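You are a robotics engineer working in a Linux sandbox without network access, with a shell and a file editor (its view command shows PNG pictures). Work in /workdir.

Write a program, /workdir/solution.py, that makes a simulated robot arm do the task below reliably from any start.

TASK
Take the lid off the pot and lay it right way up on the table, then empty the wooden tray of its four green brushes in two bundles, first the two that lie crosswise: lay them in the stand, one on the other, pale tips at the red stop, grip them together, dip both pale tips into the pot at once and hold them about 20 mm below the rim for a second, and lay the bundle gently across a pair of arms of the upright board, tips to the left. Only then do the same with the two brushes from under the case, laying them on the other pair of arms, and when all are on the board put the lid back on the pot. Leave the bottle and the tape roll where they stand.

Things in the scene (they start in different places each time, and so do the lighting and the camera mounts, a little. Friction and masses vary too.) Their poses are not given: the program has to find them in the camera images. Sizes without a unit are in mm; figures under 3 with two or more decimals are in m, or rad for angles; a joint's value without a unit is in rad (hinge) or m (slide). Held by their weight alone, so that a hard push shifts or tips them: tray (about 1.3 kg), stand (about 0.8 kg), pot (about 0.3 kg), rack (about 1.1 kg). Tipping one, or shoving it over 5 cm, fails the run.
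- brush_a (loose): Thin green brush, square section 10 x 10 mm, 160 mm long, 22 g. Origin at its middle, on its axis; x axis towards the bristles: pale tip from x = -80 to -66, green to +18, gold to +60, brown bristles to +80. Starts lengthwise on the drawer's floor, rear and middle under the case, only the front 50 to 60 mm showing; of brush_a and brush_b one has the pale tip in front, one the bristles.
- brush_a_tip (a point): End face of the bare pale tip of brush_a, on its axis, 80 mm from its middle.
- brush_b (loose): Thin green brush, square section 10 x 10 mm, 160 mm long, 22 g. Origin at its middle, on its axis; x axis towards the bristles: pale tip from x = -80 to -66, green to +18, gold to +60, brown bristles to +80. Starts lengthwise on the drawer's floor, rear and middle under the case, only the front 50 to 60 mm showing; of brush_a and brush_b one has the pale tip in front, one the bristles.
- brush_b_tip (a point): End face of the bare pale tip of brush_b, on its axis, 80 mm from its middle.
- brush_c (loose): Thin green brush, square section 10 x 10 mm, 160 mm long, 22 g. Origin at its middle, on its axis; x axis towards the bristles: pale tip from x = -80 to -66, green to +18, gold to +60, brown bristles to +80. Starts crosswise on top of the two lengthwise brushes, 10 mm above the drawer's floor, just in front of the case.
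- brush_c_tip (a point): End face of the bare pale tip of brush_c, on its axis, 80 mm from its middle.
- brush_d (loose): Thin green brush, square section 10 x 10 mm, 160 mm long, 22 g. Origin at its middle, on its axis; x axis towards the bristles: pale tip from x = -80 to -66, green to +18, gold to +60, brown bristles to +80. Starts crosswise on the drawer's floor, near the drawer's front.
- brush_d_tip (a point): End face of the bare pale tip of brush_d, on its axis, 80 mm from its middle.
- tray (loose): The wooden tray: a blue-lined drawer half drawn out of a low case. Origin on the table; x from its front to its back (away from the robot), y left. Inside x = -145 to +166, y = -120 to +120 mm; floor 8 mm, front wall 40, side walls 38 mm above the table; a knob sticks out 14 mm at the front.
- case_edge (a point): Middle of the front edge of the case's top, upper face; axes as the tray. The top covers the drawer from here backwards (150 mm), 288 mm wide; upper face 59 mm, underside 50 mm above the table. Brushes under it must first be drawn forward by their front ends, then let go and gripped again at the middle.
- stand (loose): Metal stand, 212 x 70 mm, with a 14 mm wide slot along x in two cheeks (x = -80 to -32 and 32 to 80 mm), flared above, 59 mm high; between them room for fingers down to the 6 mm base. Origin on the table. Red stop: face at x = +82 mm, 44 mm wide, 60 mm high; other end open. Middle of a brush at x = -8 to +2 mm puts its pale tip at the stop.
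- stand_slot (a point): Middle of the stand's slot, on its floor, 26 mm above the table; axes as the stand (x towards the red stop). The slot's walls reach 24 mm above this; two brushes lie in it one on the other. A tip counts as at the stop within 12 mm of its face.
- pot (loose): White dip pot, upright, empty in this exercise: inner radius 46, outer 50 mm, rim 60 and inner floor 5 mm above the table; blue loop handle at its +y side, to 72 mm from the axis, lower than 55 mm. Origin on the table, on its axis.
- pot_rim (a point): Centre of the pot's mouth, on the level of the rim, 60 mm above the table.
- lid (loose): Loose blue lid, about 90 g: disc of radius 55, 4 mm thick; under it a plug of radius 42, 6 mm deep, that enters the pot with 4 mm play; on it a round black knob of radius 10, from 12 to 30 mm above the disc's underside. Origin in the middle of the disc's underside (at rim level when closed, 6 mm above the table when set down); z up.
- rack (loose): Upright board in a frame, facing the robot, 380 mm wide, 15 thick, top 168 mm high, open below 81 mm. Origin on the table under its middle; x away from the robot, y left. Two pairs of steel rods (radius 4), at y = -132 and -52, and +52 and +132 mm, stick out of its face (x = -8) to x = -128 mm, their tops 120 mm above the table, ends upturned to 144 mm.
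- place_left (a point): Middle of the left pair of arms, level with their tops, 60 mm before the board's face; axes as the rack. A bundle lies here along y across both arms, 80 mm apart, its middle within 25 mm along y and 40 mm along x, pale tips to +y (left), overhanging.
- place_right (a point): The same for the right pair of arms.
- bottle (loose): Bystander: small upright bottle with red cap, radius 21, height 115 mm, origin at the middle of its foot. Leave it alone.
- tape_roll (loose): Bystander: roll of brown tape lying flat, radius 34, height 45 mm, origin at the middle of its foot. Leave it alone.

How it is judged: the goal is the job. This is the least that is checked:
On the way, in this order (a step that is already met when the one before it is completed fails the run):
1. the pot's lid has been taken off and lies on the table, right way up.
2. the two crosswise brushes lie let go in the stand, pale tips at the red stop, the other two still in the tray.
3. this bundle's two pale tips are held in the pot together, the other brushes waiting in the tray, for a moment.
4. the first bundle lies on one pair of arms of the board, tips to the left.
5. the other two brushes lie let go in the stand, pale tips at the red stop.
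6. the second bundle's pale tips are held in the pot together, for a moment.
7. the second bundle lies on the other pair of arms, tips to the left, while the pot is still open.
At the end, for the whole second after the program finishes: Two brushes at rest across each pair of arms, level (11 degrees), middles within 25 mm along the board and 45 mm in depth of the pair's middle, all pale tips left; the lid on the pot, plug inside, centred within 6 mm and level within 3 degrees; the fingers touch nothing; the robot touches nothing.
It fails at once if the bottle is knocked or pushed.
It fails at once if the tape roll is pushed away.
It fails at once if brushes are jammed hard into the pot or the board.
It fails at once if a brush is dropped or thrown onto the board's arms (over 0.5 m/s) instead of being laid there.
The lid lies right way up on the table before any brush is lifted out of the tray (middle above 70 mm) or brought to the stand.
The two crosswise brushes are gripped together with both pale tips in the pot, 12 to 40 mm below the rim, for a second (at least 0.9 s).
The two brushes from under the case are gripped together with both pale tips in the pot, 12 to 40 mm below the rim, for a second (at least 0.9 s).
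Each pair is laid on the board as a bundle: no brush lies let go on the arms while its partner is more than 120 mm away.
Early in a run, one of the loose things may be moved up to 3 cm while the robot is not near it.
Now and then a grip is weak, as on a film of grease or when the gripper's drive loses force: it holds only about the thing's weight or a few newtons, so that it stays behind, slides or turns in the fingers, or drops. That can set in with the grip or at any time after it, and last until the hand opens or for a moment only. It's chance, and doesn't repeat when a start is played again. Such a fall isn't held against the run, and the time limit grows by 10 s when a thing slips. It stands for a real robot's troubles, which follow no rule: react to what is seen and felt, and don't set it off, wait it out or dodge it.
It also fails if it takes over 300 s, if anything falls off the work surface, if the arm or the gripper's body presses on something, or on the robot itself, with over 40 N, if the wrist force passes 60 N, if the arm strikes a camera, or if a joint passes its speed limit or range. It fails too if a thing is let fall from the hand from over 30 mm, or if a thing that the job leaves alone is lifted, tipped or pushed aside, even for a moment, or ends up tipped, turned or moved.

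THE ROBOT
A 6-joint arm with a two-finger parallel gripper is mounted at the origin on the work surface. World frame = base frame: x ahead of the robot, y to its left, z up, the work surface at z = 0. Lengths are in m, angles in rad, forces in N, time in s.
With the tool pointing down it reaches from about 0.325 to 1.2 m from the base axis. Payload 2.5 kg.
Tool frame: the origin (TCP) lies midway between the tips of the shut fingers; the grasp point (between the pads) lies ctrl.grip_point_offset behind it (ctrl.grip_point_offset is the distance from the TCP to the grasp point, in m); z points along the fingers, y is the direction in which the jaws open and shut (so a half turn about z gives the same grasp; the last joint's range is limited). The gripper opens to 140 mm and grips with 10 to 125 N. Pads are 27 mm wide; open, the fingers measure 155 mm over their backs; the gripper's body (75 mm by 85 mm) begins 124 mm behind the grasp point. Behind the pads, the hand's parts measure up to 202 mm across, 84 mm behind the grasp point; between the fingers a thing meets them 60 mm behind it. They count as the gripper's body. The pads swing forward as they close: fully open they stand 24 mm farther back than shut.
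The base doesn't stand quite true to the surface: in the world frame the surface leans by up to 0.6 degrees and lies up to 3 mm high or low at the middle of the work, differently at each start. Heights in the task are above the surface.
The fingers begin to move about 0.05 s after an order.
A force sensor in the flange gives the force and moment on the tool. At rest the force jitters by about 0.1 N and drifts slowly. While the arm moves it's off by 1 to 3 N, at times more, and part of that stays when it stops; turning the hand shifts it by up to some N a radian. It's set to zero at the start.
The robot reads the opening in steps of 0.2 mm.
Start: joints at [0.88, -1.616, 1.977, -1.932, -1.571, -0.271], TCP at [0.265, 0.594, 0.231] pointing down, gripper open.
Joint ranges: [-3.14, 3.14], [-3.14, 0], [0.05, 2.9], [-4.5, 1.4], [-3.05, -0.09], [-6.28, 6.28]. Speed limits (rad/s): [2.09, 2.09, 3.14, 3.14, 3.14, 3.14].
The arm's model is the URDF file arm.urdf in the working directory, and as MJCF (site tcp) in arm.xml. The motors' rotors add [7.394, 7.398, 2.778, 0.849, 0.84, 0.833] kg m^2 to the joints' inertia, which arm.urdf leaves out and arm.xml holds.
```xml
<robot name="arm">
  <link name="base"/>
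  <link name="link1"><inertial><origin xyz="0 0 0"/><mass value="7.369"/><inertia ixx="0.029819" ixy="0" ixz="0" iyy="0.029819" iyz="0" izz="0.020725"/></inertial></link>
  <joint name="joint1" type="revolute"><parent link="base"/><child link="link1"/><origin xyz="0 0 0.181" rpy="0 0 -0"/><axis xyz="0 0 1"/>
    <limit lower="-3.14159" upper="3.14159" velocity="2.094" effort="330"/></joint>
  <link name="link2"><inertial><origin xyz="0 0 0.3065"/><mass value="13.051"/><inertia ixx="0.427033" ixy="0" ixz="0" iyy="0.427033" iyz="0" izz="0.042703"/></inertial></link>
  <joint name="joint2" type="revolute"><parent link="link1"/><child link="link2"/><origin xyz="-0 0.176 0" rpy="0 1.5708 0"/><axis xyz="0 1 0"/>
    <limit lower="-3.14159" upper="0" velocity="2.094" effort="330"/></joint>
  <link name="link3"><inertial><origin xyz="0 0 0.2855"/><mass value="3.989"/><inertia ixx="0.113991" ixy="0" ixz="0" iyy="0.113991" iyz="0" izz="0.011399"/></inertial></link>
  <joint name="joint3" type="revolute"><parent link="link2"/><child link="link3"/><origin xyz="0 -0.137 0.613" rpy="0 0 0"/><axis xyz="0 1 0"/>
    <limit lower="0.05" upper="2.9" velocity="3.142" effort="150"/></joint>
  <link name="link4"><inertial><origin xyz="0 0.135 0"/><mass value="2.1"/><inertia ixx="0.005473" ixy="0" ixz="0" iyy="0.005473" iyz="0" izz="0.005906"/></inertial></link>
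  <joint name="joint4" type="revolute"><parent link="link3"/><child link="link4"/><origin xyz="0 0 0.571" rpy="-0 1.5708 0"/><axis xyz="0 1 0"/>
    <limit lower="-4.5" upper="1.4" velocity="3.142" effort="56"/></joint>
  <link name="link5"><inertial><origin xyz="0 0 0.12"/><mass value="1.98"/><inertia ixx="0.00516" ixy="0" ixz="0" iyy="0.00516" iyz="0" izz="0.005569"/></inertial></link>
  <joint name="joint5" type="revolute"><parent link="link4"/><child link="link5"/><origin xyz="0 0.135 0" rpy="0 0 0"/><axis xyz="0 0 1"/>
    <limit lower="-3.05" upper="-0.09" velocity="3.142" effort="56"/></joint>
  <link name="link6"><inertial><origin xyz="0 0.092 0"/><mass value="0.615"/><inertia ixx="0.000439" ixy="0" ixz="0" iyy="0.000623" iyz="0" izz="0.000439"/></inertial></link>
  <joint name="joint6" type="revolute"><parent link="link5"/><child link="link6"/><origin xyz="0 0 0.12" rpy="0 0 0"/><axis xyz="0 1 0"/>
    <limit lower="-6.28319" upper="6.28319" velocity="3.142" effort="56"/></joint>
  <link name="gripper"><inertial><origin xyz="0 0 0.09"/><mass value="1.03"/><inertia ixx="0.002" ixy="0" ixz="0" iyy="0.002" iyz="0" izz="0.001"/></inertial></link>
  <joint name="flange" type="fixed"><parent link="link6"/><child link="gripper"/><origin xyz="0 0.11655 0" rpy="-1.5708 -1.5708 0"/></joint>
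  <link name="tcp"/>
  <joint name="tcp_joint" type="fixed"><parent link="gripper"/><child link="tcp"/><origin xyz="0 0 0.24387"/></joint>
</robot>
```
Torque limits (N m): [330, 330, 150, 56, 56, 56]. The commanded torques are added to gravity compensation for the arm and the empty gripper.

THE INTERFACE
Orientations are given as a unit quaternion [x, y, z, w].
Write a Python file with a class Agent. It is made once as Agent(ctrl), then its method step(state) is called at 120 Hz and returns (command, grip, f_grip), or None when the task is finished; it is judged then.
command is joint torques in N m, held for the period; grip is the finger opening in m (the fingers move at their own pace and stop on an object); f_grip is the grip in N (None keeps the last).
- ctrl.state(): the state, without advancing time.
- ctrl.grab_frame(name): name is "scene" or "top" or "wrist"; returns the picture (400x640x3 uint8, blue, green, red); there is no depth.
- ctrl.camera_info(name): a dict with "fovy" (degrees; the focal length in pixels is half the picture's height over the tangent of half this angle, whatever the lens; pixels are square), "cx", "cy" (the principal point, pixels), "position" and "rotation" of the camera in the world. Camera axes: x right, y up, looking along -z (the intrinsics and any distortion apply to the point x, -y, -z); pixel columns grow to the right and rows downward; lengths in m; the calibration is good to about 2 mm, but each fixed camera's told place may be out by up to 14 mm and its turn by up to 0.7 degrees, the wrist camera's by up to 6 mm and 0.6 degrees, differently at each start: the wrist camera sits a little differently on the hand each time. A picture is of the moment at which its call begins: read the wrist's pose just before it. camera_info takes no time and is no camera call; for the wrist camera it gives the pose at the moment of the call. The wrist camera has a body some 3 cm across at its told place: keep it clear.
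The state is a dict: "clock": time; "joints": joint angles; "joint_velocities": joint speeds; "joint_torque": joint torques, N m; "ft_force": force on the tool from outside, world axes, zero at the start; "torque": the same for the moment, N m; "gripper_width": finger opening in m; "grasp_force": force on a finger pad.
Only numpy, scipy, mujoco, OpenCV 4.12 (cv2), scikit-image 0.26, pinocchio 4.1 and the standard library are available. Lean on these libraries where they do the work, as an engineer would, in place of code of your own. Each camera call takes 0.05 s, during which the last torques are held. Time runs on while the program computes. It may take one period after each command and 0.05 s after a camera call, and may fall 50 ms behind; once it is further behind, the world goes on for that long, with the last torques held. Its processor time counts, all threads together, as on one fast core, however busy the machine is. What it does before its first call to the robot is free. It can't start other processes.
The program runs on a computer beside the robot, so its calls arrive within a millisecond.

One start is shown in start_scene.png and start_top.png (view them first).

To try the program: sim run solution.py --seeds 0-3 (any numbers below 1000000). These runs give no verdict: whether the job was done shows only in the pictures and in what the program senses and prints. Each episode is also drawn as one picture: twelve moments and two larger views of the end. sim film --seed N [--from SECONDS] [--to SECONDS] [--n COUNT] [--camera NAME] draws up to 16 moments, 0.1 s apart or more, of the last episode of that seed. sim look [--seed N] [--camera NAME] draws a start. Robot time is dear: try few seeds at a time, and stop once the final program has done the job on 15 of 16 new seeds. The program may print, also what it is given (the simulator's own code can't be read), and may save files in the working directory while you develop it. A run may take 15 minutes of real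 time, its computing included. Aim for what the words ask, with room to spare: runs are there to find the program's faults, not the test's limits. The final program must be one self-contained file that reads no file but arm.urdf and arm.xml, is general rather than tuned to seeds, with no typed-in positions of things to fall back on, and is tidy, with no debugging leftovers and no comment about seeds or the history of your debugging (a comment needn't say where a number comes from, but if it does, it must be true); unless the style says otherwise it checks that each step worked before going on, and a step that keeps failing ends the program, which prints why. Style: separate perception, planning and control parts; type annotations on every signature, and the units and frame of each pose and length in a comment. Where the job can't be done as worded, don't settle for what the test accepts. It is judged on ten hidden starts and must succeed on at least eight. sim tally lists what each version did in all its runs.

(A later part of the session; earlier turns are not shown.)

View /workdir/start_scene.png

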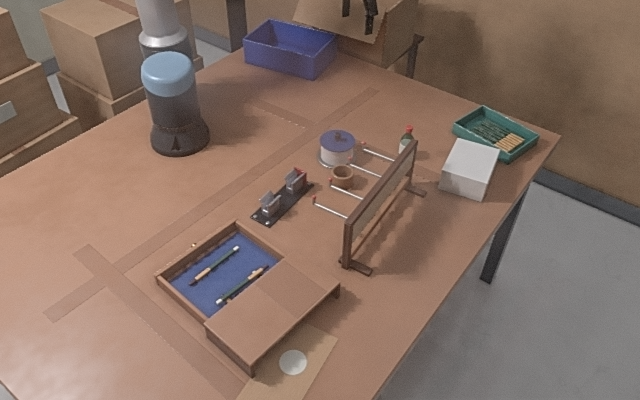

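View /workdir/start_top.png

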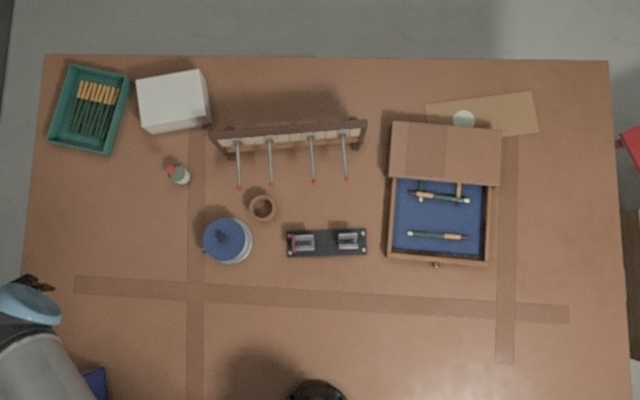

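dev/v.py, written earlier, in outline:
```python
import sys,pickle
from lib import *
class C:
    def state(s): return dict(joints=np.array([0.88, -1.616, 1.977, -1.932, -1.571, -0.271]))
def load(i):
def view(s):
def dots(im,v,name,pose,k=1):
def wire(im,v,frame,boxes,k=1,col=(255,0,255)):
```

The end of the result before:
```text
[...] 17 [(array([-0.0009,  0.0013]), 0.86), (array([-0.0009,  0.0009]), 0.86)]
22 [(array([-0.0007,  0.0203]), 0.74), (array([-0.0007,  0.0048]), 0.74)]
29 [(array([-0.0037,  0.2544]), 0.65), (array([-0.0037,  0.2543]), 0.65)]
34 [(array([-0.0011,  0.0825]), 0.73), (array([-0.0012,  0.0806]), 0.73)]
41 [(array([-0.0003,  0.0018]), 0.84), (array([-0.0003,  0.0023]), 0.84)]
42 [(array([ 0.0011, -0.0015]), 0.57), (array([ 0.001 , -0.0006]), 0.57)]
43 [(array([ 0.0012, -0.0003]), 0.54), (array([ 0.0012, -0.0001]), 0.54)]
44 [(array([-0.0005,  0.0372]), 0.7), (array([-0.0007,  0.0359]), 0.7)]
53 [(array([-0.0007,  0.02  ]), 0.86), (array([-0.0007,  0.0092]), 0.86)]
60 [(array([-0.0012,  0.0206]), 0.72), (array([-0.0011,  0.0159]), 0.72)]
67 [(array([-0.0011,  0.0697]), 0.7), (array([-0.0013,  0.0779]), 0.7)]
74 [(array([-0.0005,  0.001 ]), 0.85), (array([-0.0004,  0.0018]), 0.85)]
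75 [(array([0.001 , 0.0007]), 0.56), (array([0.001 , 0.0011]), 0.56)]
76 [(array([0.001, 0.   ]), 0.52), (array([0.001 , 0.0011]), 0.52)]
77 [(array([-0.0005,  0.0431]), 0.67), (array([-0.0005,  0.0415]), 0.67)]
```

```bash
cd /workdir; cat > dev/sum.py <<'EOF'
import sys,glob,os,re,pickle,numpy as np
for i in sys.argv[1:]:
    R=pickle.load(open(f'/workdir/dev/d/r_{i}.pkl','rb')); L=R['log']; E=R['ev']
    q={}
    for t,k,e in E:
        m=re.match(r'fit_outline (\w+) .*q=([-\d.]+)',e)
        if m and k>8: q.setdefault(m[1],[]).append(float(m[2]))
    print(i,'T=%.0f'%L[-1,0],{n:(min(v),max(v)) for n,v in q.items()})
    print('  top',[(e.split()[1],e.split('q=')[1][:4]) for t,k,e in E if k==1 and e.startswith('fit_o')])
    print('  cal',[(e.split()[1],e.split('q=')[1][:4]) for t,k,e in E if 1<k<=8 and e.startswith('fit_o')])
    num=lambda e:[float(x) for x in re.findall(r'-?\d+\.\d*(?:e-?\d+)?',e)]
    print('  touch',[round(num(e)[2]*1e3,1) for t,k,e in E if e.startswith('creep True')])
    print('  weigh',[round(num(e)[0]*1e3,1) for t,k,e in E if e.startswith('weigh')])
    print('  held',[(round(num(e)[0]*1e3),round(num(e)[4],2),num(e)[6]) for t,k,e in E if e.startswith('find_held')])
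    weak=(L[:,12]>0)&(L[:,11]<25); st=np.flatnonzero(weak[1:]&~weak[:-1])+1
    print('  weak',[(round(float(L[s,0]),1),round(float(np.argmin(weak[s:])/120),2)) for s in st])
EOF
time sim run dev/run.py --seeds 2-5 | tee dev/out.txt; python3 dev/sum.py $(grep -oP '^\s+id \K\d+' dev/out.txt)
```

```text
seed 2: ran (62.68 s, 3.34 s of it while the program computed)
  peaks (forces smoothed over 0.04 s; joint_speed as a share of its limit): {'wrist_N': 10.49, 'joint_speed': 0.8}
  printed:
    17.2 s: trying to calibrate the wrist camera: the hand bumped into something
    31.9 s: trying to calibrate the wrist camera: the hand bumped into something
    46.7 s: trying to calibrate the wrist camera: the hand bumped into something
    61.4 s: trying to calibrate the wrist camera: the hand bumped into something
    harness stop
    id 07683 table [0. 0. 0. 0. 0. 0.]
seed 3: ran (164.54 s, 4.89 s of it while the program computed)
  peaks (forces smoothed over 0.04 s; joint_speed as a share of its limit): {'wrist_N': 10.26, 'joint_speed': 0.8}
  printed:
    id 37036 table [ 0.      0.     -0.0082  0.     -0.0098  0.0029]
seed 4: ran (205.41 s, 6.47 s of it while the program computed)
  peaks (forces smoothed over 0.04 s; joint_speed as a share of its limit): {'wrist_N': 10.45, 'joint_speed': 0.81}
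  printed:
    72.7 s: trying to dip a bundle and lay it on the board: the bundle weighs only 23 g
    id 61772 table [ 0.      0.      0.0059 -0.      0.0051 -0.0017]
seed 5: ran (163.27 s, 5.64 s of it while the program computed)
  peaks (forces smoothed over 0.04 s; joint_speed as a share of its limit): {'wrist_N': 9.82, 'joint_speed': 0.8}
  printed:
    91.9 s: trying to lay two brushes in the stand: the hand bumped into something
    id 08469 table [ 0.      0.     -0.0004  0.      0.0017  0.0086]
seed 2 drawn, picture: /workdir/pics/film_16_2.png
seed 3 drawn, picture: /workdir/pics/film_16_3.png
seed 4 drawn, picture: /workdir/pics/film_16_4.png
seed 5 drawn, picture: /workdir/pics/film_16_5.png
4 run
07683 T=61 {'rack': (0.9, 0.9), 'bottle': (0.79, 0.79), 'tape': (0.62, 0.62), 'stand': (0.77, 0.77), 'lid': (0.81, 0.81), 'tray': (0.4, 0.41)}
  top [('rack', '0.62'), ('tray', '0.58'), ('stand', '0.78'), ('lid', '0.61'), ('bottle', '0.64'), ('tape', '0.59')]
  cal [('rack', '0.90'), ('bottle', '0.79'), ('tape', '0.62'), ('stand', '0.78'), ('lid', '0.81'), ('tray', '0.41')]
  touch [-3.3, -3.3, -3.3, -3.2]
  weigh []
  held []
  weak []
37036 T=163 {'lid': (0.85, 0.88), 'bottle': (0.61, 0.8), 'tape': (0.55, 0.56), 'stand': (0.81, 0.82), 'tray': (0.42, 0.43), 'rack': (0.83, 0.86), 'pot': (0.59, 0.6)}
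  top [('rack', '0.64'), ('tray', '0.56'), ('stand', '0.65'), ('lid', '0.75'), ('bottle', '0.64'), ('tape', '0.65')]
  cal [('rack', '0.87'), ('bottle', '0.81'), ('tape', '0.57'), ('stand', '0.53'), ('lid', '0.81'), ('tray', '0.43')]
  touch [-6.7, -4.7, 14.9, 28.1, 38.1, 115.9, 28.1, 38.0, 115.9, 69.1]
  weigh [42.8, 44.0, 44.3, 42.7, 43.7, 43.9]
  held [(0, -0.01, 0.89), (0, -0.0, 0.73), (0, -0.02, 0.88), (1, -0.02, 0.61), (0, -0.02, 0.56), (-1, -0.04, 0.87), (0, -0.01, 0.89), (-1, -0.0, 0.76), (0, -0.03, 0.89), (2, -0.1, 0.66), (-2, 0.07, 0.52), (0, -0.02, 0.94)]
  weak [(29.1, 3.64), (95.2, 0.07)]
61772 T=204 {'lid': (0.77, 0.81), 'bottle': (0.66, 0.88), 'tape': (0.4, 0.41), 'stand': (0.69, 0.77), 'tray': (0.49, 0.5), 'rack': (0.81, 0.84), 'pot': (0.59, 0.6)}
  top [('rack', '0.51'), ('tray', '0.59'), ('stand', '0.70'), ('lid', '0.75'), ('bottle', '0.73'), ('tape', '0.51')]
  cal [('rack', '0.83'), ('bottle', '0.78'), ('tape', '0.41'), ('stand', '0.52'), ('lid', '0.83'), ('tray', '0.45')]
  touch [5.0, 4.0, 15.2, 28.1, 6.1, 28.0, 38.0, 115.7, 28.1, 38.1, 115.7, 68.9]
  weigh [43.3, 22.5, 43.4, 45.4, 45.1, 43.4, 45.3, 44.6]
  held [(0, -0.0, 0.78), (0, 0.0, 0.74), (0, -0.0, 0.76), (2, 0.0, 0.55), (0, -0.0, 0.72), (0, 0.0, 0.78), (0, 0.0, 0.74), (0, 0.0, 0.75), (1, -0.02, 0.6), (0, -0.04, 0.78), (-1, 0.0, 0.6), (0, 0.0, 0.75), (0, 0.0, 0.71), (0, 0.0, 0.76), (1, -0.0, 0.58), (0, -0.01, 0.75), (-1, 0.04, 0.66)]
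  weak [(54.8, 4.44), (69.8, 0.06)]
08469 T=162 {'lid': (0.87, 0.91), 'tape': (0.41, 0.44), 'stand': (0.8, 0.81), 'tray': (0.49, 0.51), 'rack': (0.82, 0.84), 'pot': (0.59, 0.6)}
  top [('rack', '0.55'), ('tray', '0.59'), ('stand', '0.65'), ('lid', '0.78'), ('bottle', '0.68'), ('tape', '0.46')]
  cal [('rack', '0.87'), ('bottle', '0.68'), ('tape', '0.45'), ('stand', '0.61'), ('lid', '0.83'), ('tray', '0.47')]
  touch [-3.7, 1.1, 15.0, 27.9, 38.0, 116.1, 31.5, 38.0, 116.1, 69.2]
  weigh [43.5, 44.5, 44.8, 43.0, 44.8, 45.5]
  held [(0, -0.0, 0.9), (0, 0.0, 0.75), (0, -0.0, 0.89), (0, 0.01, 0.59), (1, -0.15, 0.69), (-1, 0.01, 0.72), (0, -0.01, 0.9), (-1, 0.0, 0.73), (0, 0.0, 0.88), (-2, 0.11, 0.58), (3, -0.0, 0.78), (0, 0.04, 0.78)]
  weak [(91.3, 0.32), (103.1, 0.2)]

real	6m32.221s
user	0m0.050s
sys	0m0.000s
```

```bash
cd /workdir; python3 - <<'EOF'
import sys; sys.path.insert(0,'dev')
from v import *
R=load('08469'); L=R['log']
for a,b,k in ((90.6,92.2,3),):
    m=(L[:,0]>a)&(L[:,0]<b); print(L[m][::k,0].round(2)); print(L[m][::k,7:10].round(1).T); print((L[m][::k,10]*1e3).round(1)); print(L[m][::k,11].round(1))
R=load('07683'); L=R['log']
m=(L[:,0]>16.7)&(L[:,0]<17.3); print(L[m][:,9].round(1))
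ims=[cv2.imread(f'pics/film_16_{s}.png')[675:] for s in (3,4,5)]; cv2.imwrite('pics/m.png',np.vstack(ims))
EOF
awk '$1>86 && $1<108' dev/d/r_08469.txt | cut -c1-200;  awk '$1>48 && $1<100' dev/d/r_61772.txt | grep -v fit_outl| cut -c1-200
```

View /workdir/pics/m.png

```text
[90.61 90.63 90.66 90.68 90.71 90.73 90.76 90.78 90.81 90.83 90.86 90.88 90.91 90.93 90.96 90.98 91.01 91.03 91.06 91.08 91.11 91.13 91.16 91.18 91.21 91.23 91.26 91.28 91.31 91.33 91.36 91.38 91.41 91.43 91.46 91.48
 91.51 91.53 91.56 91.58 91.61 91.63 91.66 91.68 91.71 91.73 91.76 91.78 91.81 91.83 91.86 91.88 91.91 91.93 91.96 91.98 92.01 92.03 92.06 92.08 92.11 92.13 92.16 92.18]
[[-1.8 -2.1 -1.7 -1.9 -1.6 -1.6 -1.5 -1.6 -1.5 -1.6 -1.7 -1.8 -1.6 -1.6 -1.5 -1.7 -4.5 -1.4 -1.4 -1.6 -1.9 -1.5 -1.8 -1.3 -0.8 -0.2 -0.3 -0.6 -0.7 -0.9 -0.6  0.6  0.  -0.  -0.3 -0.8 -0.1 -0.6 -1.7 -3.1 -2.2 -0.9 -0.9
  -1.9 -2.2 -1.7 -2.9 -2.3 -3.1 -6.6 -3.9 -4.3 -1.4 -0.9 -1.8 -1.4 -1.5 -1.6 -1.9 -1.9 -0.8 -1.  -0.9 -2. ]
 [-6.3 -6.2 -6.5 -6.5 -6.4 -6.  -6.1 -5.9 -6.  -5.8 -5.9 -6.3 -5.8 -6.1 -6.1 -5.9 -4.3 -6.3 -6.2 -6.2 -6.  -6.  -6.1 -5.9 -6.2 -5.9 -6.7 -6.3 -6.5 -5.8 -5.8 -6.  -5.5 -5.7 -6.4 -6.6 -5.8 -5.8 -6.1 -7.4 -6.4 -5.6 -7.4
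  -8.7 -6.7 -6.8 -7.  -6.3 -7.  -6.4 -6.6 -5.9 -6.5 -6.2 -6.5 -6.6 -6.6 -6.5 -6.6 -5.6 -5.7 -5.5 -6.3 -6.7]
 [-0.4  0.2  0.2  0.3  0.6  0.1 -0.1  0.1 -0.4 -0.3 -0.1  0.4  0.1  0.1  0.1 -0.2  9.7  0.3  1.3  2.4  1.7  1.6  1.3  1.7  1.7  1.9  0.2 -0.5  0.1 -0.8 -0.4 -0.7 -0.9  0.2  1.2  0.9  0.1 -0.5  0.2  1.5 -0.8  1.7  2.5
   0.1  1.5  1.5  1.9  2.8  1.8  2.3  1.   2.8  2.5  2.   0.1 -0.5 -0.1 -1.3 -2.8 -3.5 -2.4 -3.2 -1.5 -1.2]]
[24.  24.  24.  24.  24.  24.  24.  24.  24.  24.  24.  24.  24.  23.1 18.  12.   7.   7.   7.   7.   7.   7.   7.   7.   7.   7.   8.7  9.5  9.8 10.  10.  10.  10.  10.  10.  10.  10.  10.  10.   6.8  6.8  6.8  6.8
  6.8  6.8  6.8  6.8  6.8  6.8  6.8  6.8  6.8  6.8  6.8 10.7 16.4 18.3 18.8 18.8 18.8 18.8 18.8 18.8 18.8]
[ 0.   0.   0.   0.   0.   0.   0.   0.   0.   0.   0.   0.   0.   0.   0.   0.  41.6 39.8 39.9 39.9 39.9 39.9 39.8 39.8 40.  40.  18.6  8.3  3.8  1.8  0.8  0.8  0.6  0.6  0.6  0.6  0.6  0.6  0.6 43.  41.9 42.2 42.1
 42.1 42.1 42.1 42.1 42.1 42.1 42.2 42.1 42.2 42.2 42.2  0.   0.   0.   0.   0.   0.   0.   0.   0.   0. ]
[ 0.2  0.2  0.   0.4  0.6  0.4  0.2  0.2  0.1  0.1  0.1  0.3  0.2  0.2  0.2  0.3  0.2  0.4  0.2  0.3  0.4  0.5  0.5  4.8 10.5 14.9 18.3 15.8 10.4  6.   4.   1.4 -1.9 -3.1 -4.  -4.5 -3.3 -2.  -2.  -2.1 -0.2  0.5  0.7
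  0.3  1.5  1.3  1.2  1.   1.   1.   0.4  0.4  0.7  0.6  1.1  0.8  0.6  0.4  0.6  0.5  0.5 -0.3 -1.9 -0.9 -0.1 -0.6 -0.5 -0.6 -0.4 -0.4 -0.6]
87.68 [38] fit_outline tray [ 0.5631 -0.2858  0.     -0.0513  0.      0.    ] q=0.50 cpu 0.04
87.84 [38] fit_brush [ 0.628  -0.336   0.013  -0.1192  0.    ] [66. 73.][(53.4, -0.0012, -0.0208), (51.2, 0.013, 0.0), (46.5, 0.023, 0.01)] cpu 0.08
87.84 [38] fit_brush [ 0.6355 -0.2329  0.013   3.0903  0.    ] [48. 62.][(34.3, 0.0174, -0.0018), (36.0, 0.013, 0.0), (34.1, 0.023, 0.01)] cpu 0.09
87.84 [38] find_brushes 2 cpu 0.43
88.16 [38] >> draw_out
88.16 [38] plan_draw (array([ 0.5645, -0.3284,  0.01  ,  3.0224,  0.    ,  0.    ]), 0.024, np.float64(-0.064), 1) cpu 0.01
90.88 [38] creep False [ 0.5645 -0.3284  0.01    3.0224  0.      0.    ] w=24.0
91.16 [38] grip None [ 0.5645 -0.3284  0.01    3.0224  0.      0.    ] w=7.0
91.88 [38] !!! 91.9 s: trying to lay two brushes in the stand: the hand bumped into something
91.88 [38] >> clear_hand
95.31 [40] fit_outline stand [0.4713 0.2204 0.     1.6405 0.     0.    ] q=0.80 cpu 0.05
95.47 [40] fit_brush [ 0.6551  0.174   0.1291 -1.5922  0.0171] [ 95. 122.][(65.3, 0.1291, 0.0034), (59.1, 0.125, 0.0), (63.3, 0.135, 0.01)] cpu 0.10
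95.47 [40] fit_brush [0.6569 0.1536 0.125  1.5788 0.    ] [ 3. 10.][(0.1, 0.1221, -0.0044), (1.4, 0.125, 0.0), (1.0, 0.135, 0.01)] cpu 0.10
95.47 [40] find_brushes 1 cpu 0.44
95.78 [40] >> add_brush
98.63 [42] fit_outline tray [ 0.5632 -0.2859  0.     -0.051   0.      0.    ] q=0.50 cpu 0.04
98.79 [42] fit_brush [ 0.5188 -0.3311  0.013  -0.1198  0.    ] [127. 146.][(92.0, 0.0124, -0.0028), (98.2, 0.013, 0.0), (84.3, 0.023, 0.01)] cpu 0.10
98.79 [42] fit_brush [ 0.6356 -0.2328  0.013   3.0915  0.    ] [48. 62.][(34.4, 0.0167, 0.0006), (36.0, 0.013, 0.0), (33.9, 0.023, 0.01)] cpu 0.10
98.79 [42] fit_brush [ 0.5204 -0.329   0.013   3.0496  0.    ] [0. 0.][(0.6, 0.0309, -0.0097), (0.0, 0.013, 0.0), (0.0, 0.023, 0.01)] cpu 0.10
98.79 [42] find_brushes 2 cpu 0.58
99.19 [42] plan_grasp (array([ 0.5188, -0.3311,  0.01  ,  3.0218,  0.    ,  0.    ]), 0.024, np.float64(-5.551115123125783e-17), 1) cpu 0.01
101.92 [42] creep False [ 0.5188 -0.3311  0.01    3.0218  0.      0.    ] w=24.0
102.20 [42] grip None [ 0.5188 -0.3311  0.01    3.0218  0.      0.    ] w=7.3
102.67 [42] >> lay_in_stand
104.88 [43] find_held_brush [-0.0001  0.     -0.      0.     -0.0071  0.    ] q=0.90 cpu 0.03
106.25 [43] creep True [0.4714 0.2183 0.0315 1.6405 0.     0.    ] w=6.6
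49.03 [19] fit_brush [ 0.4525  0.0244  0.031  -1.5727  0.    ] [49. 86.][(23.1, 0.0323, -0.0049), (31.8, 0.031, 0.0), (17.5, 0.041, 0.0005)] cpu 0.09
49.03 [19] fit_brush [0.446  0.0024 0.005  1.3662 0.    ] [12. 29.][(6.1, 0.0161, -0.0097), (6.3, 0.005, -0.0079), (6.1, 0.015, -0.0099)] cpu 0.06
49.03 [19] find_brushes 1 cpu 0.37
49.34 [19] >> add_brush
51.75 [21] fit_brush [ 0.4871 -0.3036  0.013  -1.618   0.    ] [124. 146.][(88.6, 0.0137, -0.0005), (94.6, 0.013, 0.0), (72.8, 0.023, 0.01)] cpu 0.10
51.75 [21] fit_brush [ 0.6473 -0.2611  0.013  -0.1496  0.    ] [63. 70.][(46.6, 0.0082, -0.0104), (49.2, 0.013, 0.0), (41.5, 0.023, 0.01)] cpu 0.10
51.75 [21] fit_brush [ 0.6378 -0.3541  0.013   3.0391  0.    ] [41. 60.][(26.2, 0.0123, -0.0025), (29.1, 0.013, 0.0), (25.6, 0.023, 0.01)] cpu 0.10
51.75 [21] fit_brush [ 0.4855 -0.3277  0.013   1.4284  0.    ] [ 5. 29.][(-1.7, 0.0156, -0.0011), (-0.6, 0.013, 0.0), (-0.6, 0.023, 0.0059)] cpu 0.09
51.75 [21] find_brushes 3 cpu 0.75
52.27 [21] plan_grasp (array([ 0.4871, -0.3036,  0.01  ,  1.5236,  0.    ,  0.    ]), 0.024, np.float64(-5.551115123125783e-17), 1) cpu 0.01
54.39 [21] creep False [ 0.4871 -0.3036  0.01    1.5236  0.      0.    ] w=24.0
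54.67 [21] grip None [ 0.4871 -0.3036  0.01    1.5236  0.      0.    ] w=7.3
55.15 [21] >> lay_in_stand
56.59 [22] find_held_brush [ 0.0005  0.     -0.      0.      0.0024  0.    ] q=0.74 cpu 0.02
57.77 [22] creep False [0.4533 0.0236 0.04   1.5689 0.     0.    ] w=9.8
59.25 [22] creep False [0.4533 0.0236 0.035  1.5689 0.     0.    ] w=9.8
61.64 [24] fit_brush [ 0.4531  0.0234  0.041  -1.5683  0.    ] [ 71. 100.][(37.4, 0.0471, 0.0004), (41.2, 0.031, 0.0), (50.5, 0.041, 0.0017)] cpu 0.10
61.64 [24] fit_brush [ 0.4457  0.0483  0.015  -1.4029  0.    ] [ 6. 21.][(2.8, 0.0332, -0.0128), (-3.2, 0.005, -0.0079), (1.7, 0.015, -0.01)] cpu 0.10
61.64 [24] find_brushes 2 cpu 0.47
67.52 [28] creep False [0.4528 0.0234 0.022  1.5733 0.     0.    ] w=24.0
67.79 [28] grip None [0.4528 0.0234 0.022  1.5733 0.     0.    ] w=8.2
69.13 [28] weigh 0.04332032861771503 [0.4528 0.0234 0.085  1.5733 0.     0.    ] w=8.2
69.44 [29] find_held_brush [-0.     -0.     -0.      0.     -0.0004  0.    ] q=0.76 cpu 0.02
69.44 [29] plan_dip [0.432  0.1971 0.0891 1.5708 0.8378 0.    ] cpu 0.02
70.88 [30] find_held_brush [ 0.0015 -0.     -0.      0.      0.0004  0.    ] q=0.55 cpu 0.03
70.88 [30] plan_dip [0.432  0.1981 0.088  1.5708 0.8378 0.    ] cpu 0.03
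72.40 [30] weigh 0.02254647777160572 [0.432  0.1981 0.088  1.5708 0.8378 0.    ] w=7.9
72.71 [31] find_held_brush [ 0.     -0.      0.      0.     -0.0004  0.    ] q=0.72 cpu 0.03
72.71 [31] !!! 72.7 s: trying to dip a bundle and lay it on the board: the bundle weighs only 23 g
72.71 [31] >> clear_hand
72.71 [31] >> set_aside
72.71 [31] free_spot [0.3512 0.4426 0.    ] cpu 0.09
76.23 [31] creep False [0.3512 0.4441 0.004  1.5708 0.     0.    ] w=7.9
77.22 [31] creep False [0.3512 0.4441 0.001  1.5708 0.     0.    ] w=7.9
77.69 [31] >> process_bundle
80.84 [33] fit_brush [ 0.4516  0.0676  0.0497 -1.589   0.4781] [ 90. 123.][(60.3, 0.0497, -0.0008)] cpu 0.05
80.84 [33] fit_brush [0.4453 0.0555 0.015  1.7321 0.    ] [2. 7.][(3.3, 0.0373, -0.013), (0.7, 0.015, -0.0112)] cpu 0.08
80.84 [33] find_brushes 1 cpu 0.37
81.12 [33] >> add_brush
82.62 [35] fit_brush [ 0.4517  0.0677  0.0501 -1.5889  0.49  ] [107. 145.][(72.3, 0.0501, -0.0004)] cpu 0.04
82.62 [35] fit_brush [ 0.4443  0.0486  0.0167 -1.3923 -0.0862] [ 8. 13.][(4.1, 0.0167, -0.0097), (3.9, 0.005, -0.01), (4.5, 0.015, -0.0102)] cpu 0.10
82.62 [35] find_brushes 1 cpu 0.38
82.92 [35] plan_grasp (array([ 0.4512,  0.0408,  0.0324,  1.5527, -0.49  ,  0.    ]), 0.024, np.float64(0.03199999999999992), 1) cpu 0.05
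84.89 [35] creep False [ 0.4512  0.0408  0.0324  1.5527 -0.49    0.    ] w=24.0
85.17 [35] grip None [ 0.4512  0.0408  0.0324  1.5527 -0.49    0.    ] w=6.8
85.58 [35] >> set_aside
85.58 [35] free_spot [ 0.3459 -0.1801  0.    ] cpu 0.03
88.88 [35] creep True [ 0.3459 -0.2121  0.0061  1.5708  0.      0.    ] w=6.8
91.34 [37] fit_brush [ 0.3456 -0.1823  0.005  -1.5668  0.    ] [111. 146.][(76.5, 0.0059, 0.0002), (81.9, 0.005, 0.0), (60.4, 0.015, 0.01)] cpu 0.06
91.34 [37] find_brushes 1 cpu 0.22
91.56 [37] plan_grasp (array([ 0.3456, -0.1823,  0.002 ,  1.5748,  0.    ,  0.    ]), 0.024, np.float64(-5.551115123125783e-17), 1) cpu 0.01
93.74 [37] creep False [ 0.3456 -0.1823  0.002   1.5748  0.      0.    ] w=24.0
94.03 [37] grip None [ 0.3456 -0.1823  0.002   1.5748  0.      0.    ] w=7.3
94.53 [37] >> lay_in_stand
95.67 [38] find_held_brush [ 0.0001  0.     -0.      0.      0.0021  0.    ] q=0.78 cpu 0.03
97.22 [38] creep False [0.4528 0.0252 0.03   1.576  0.     0.    ] w=7.3
97.88 [38] creep True [0.4528 0.0252 0.028  1.576  0.     0.    ] w=7.3
```

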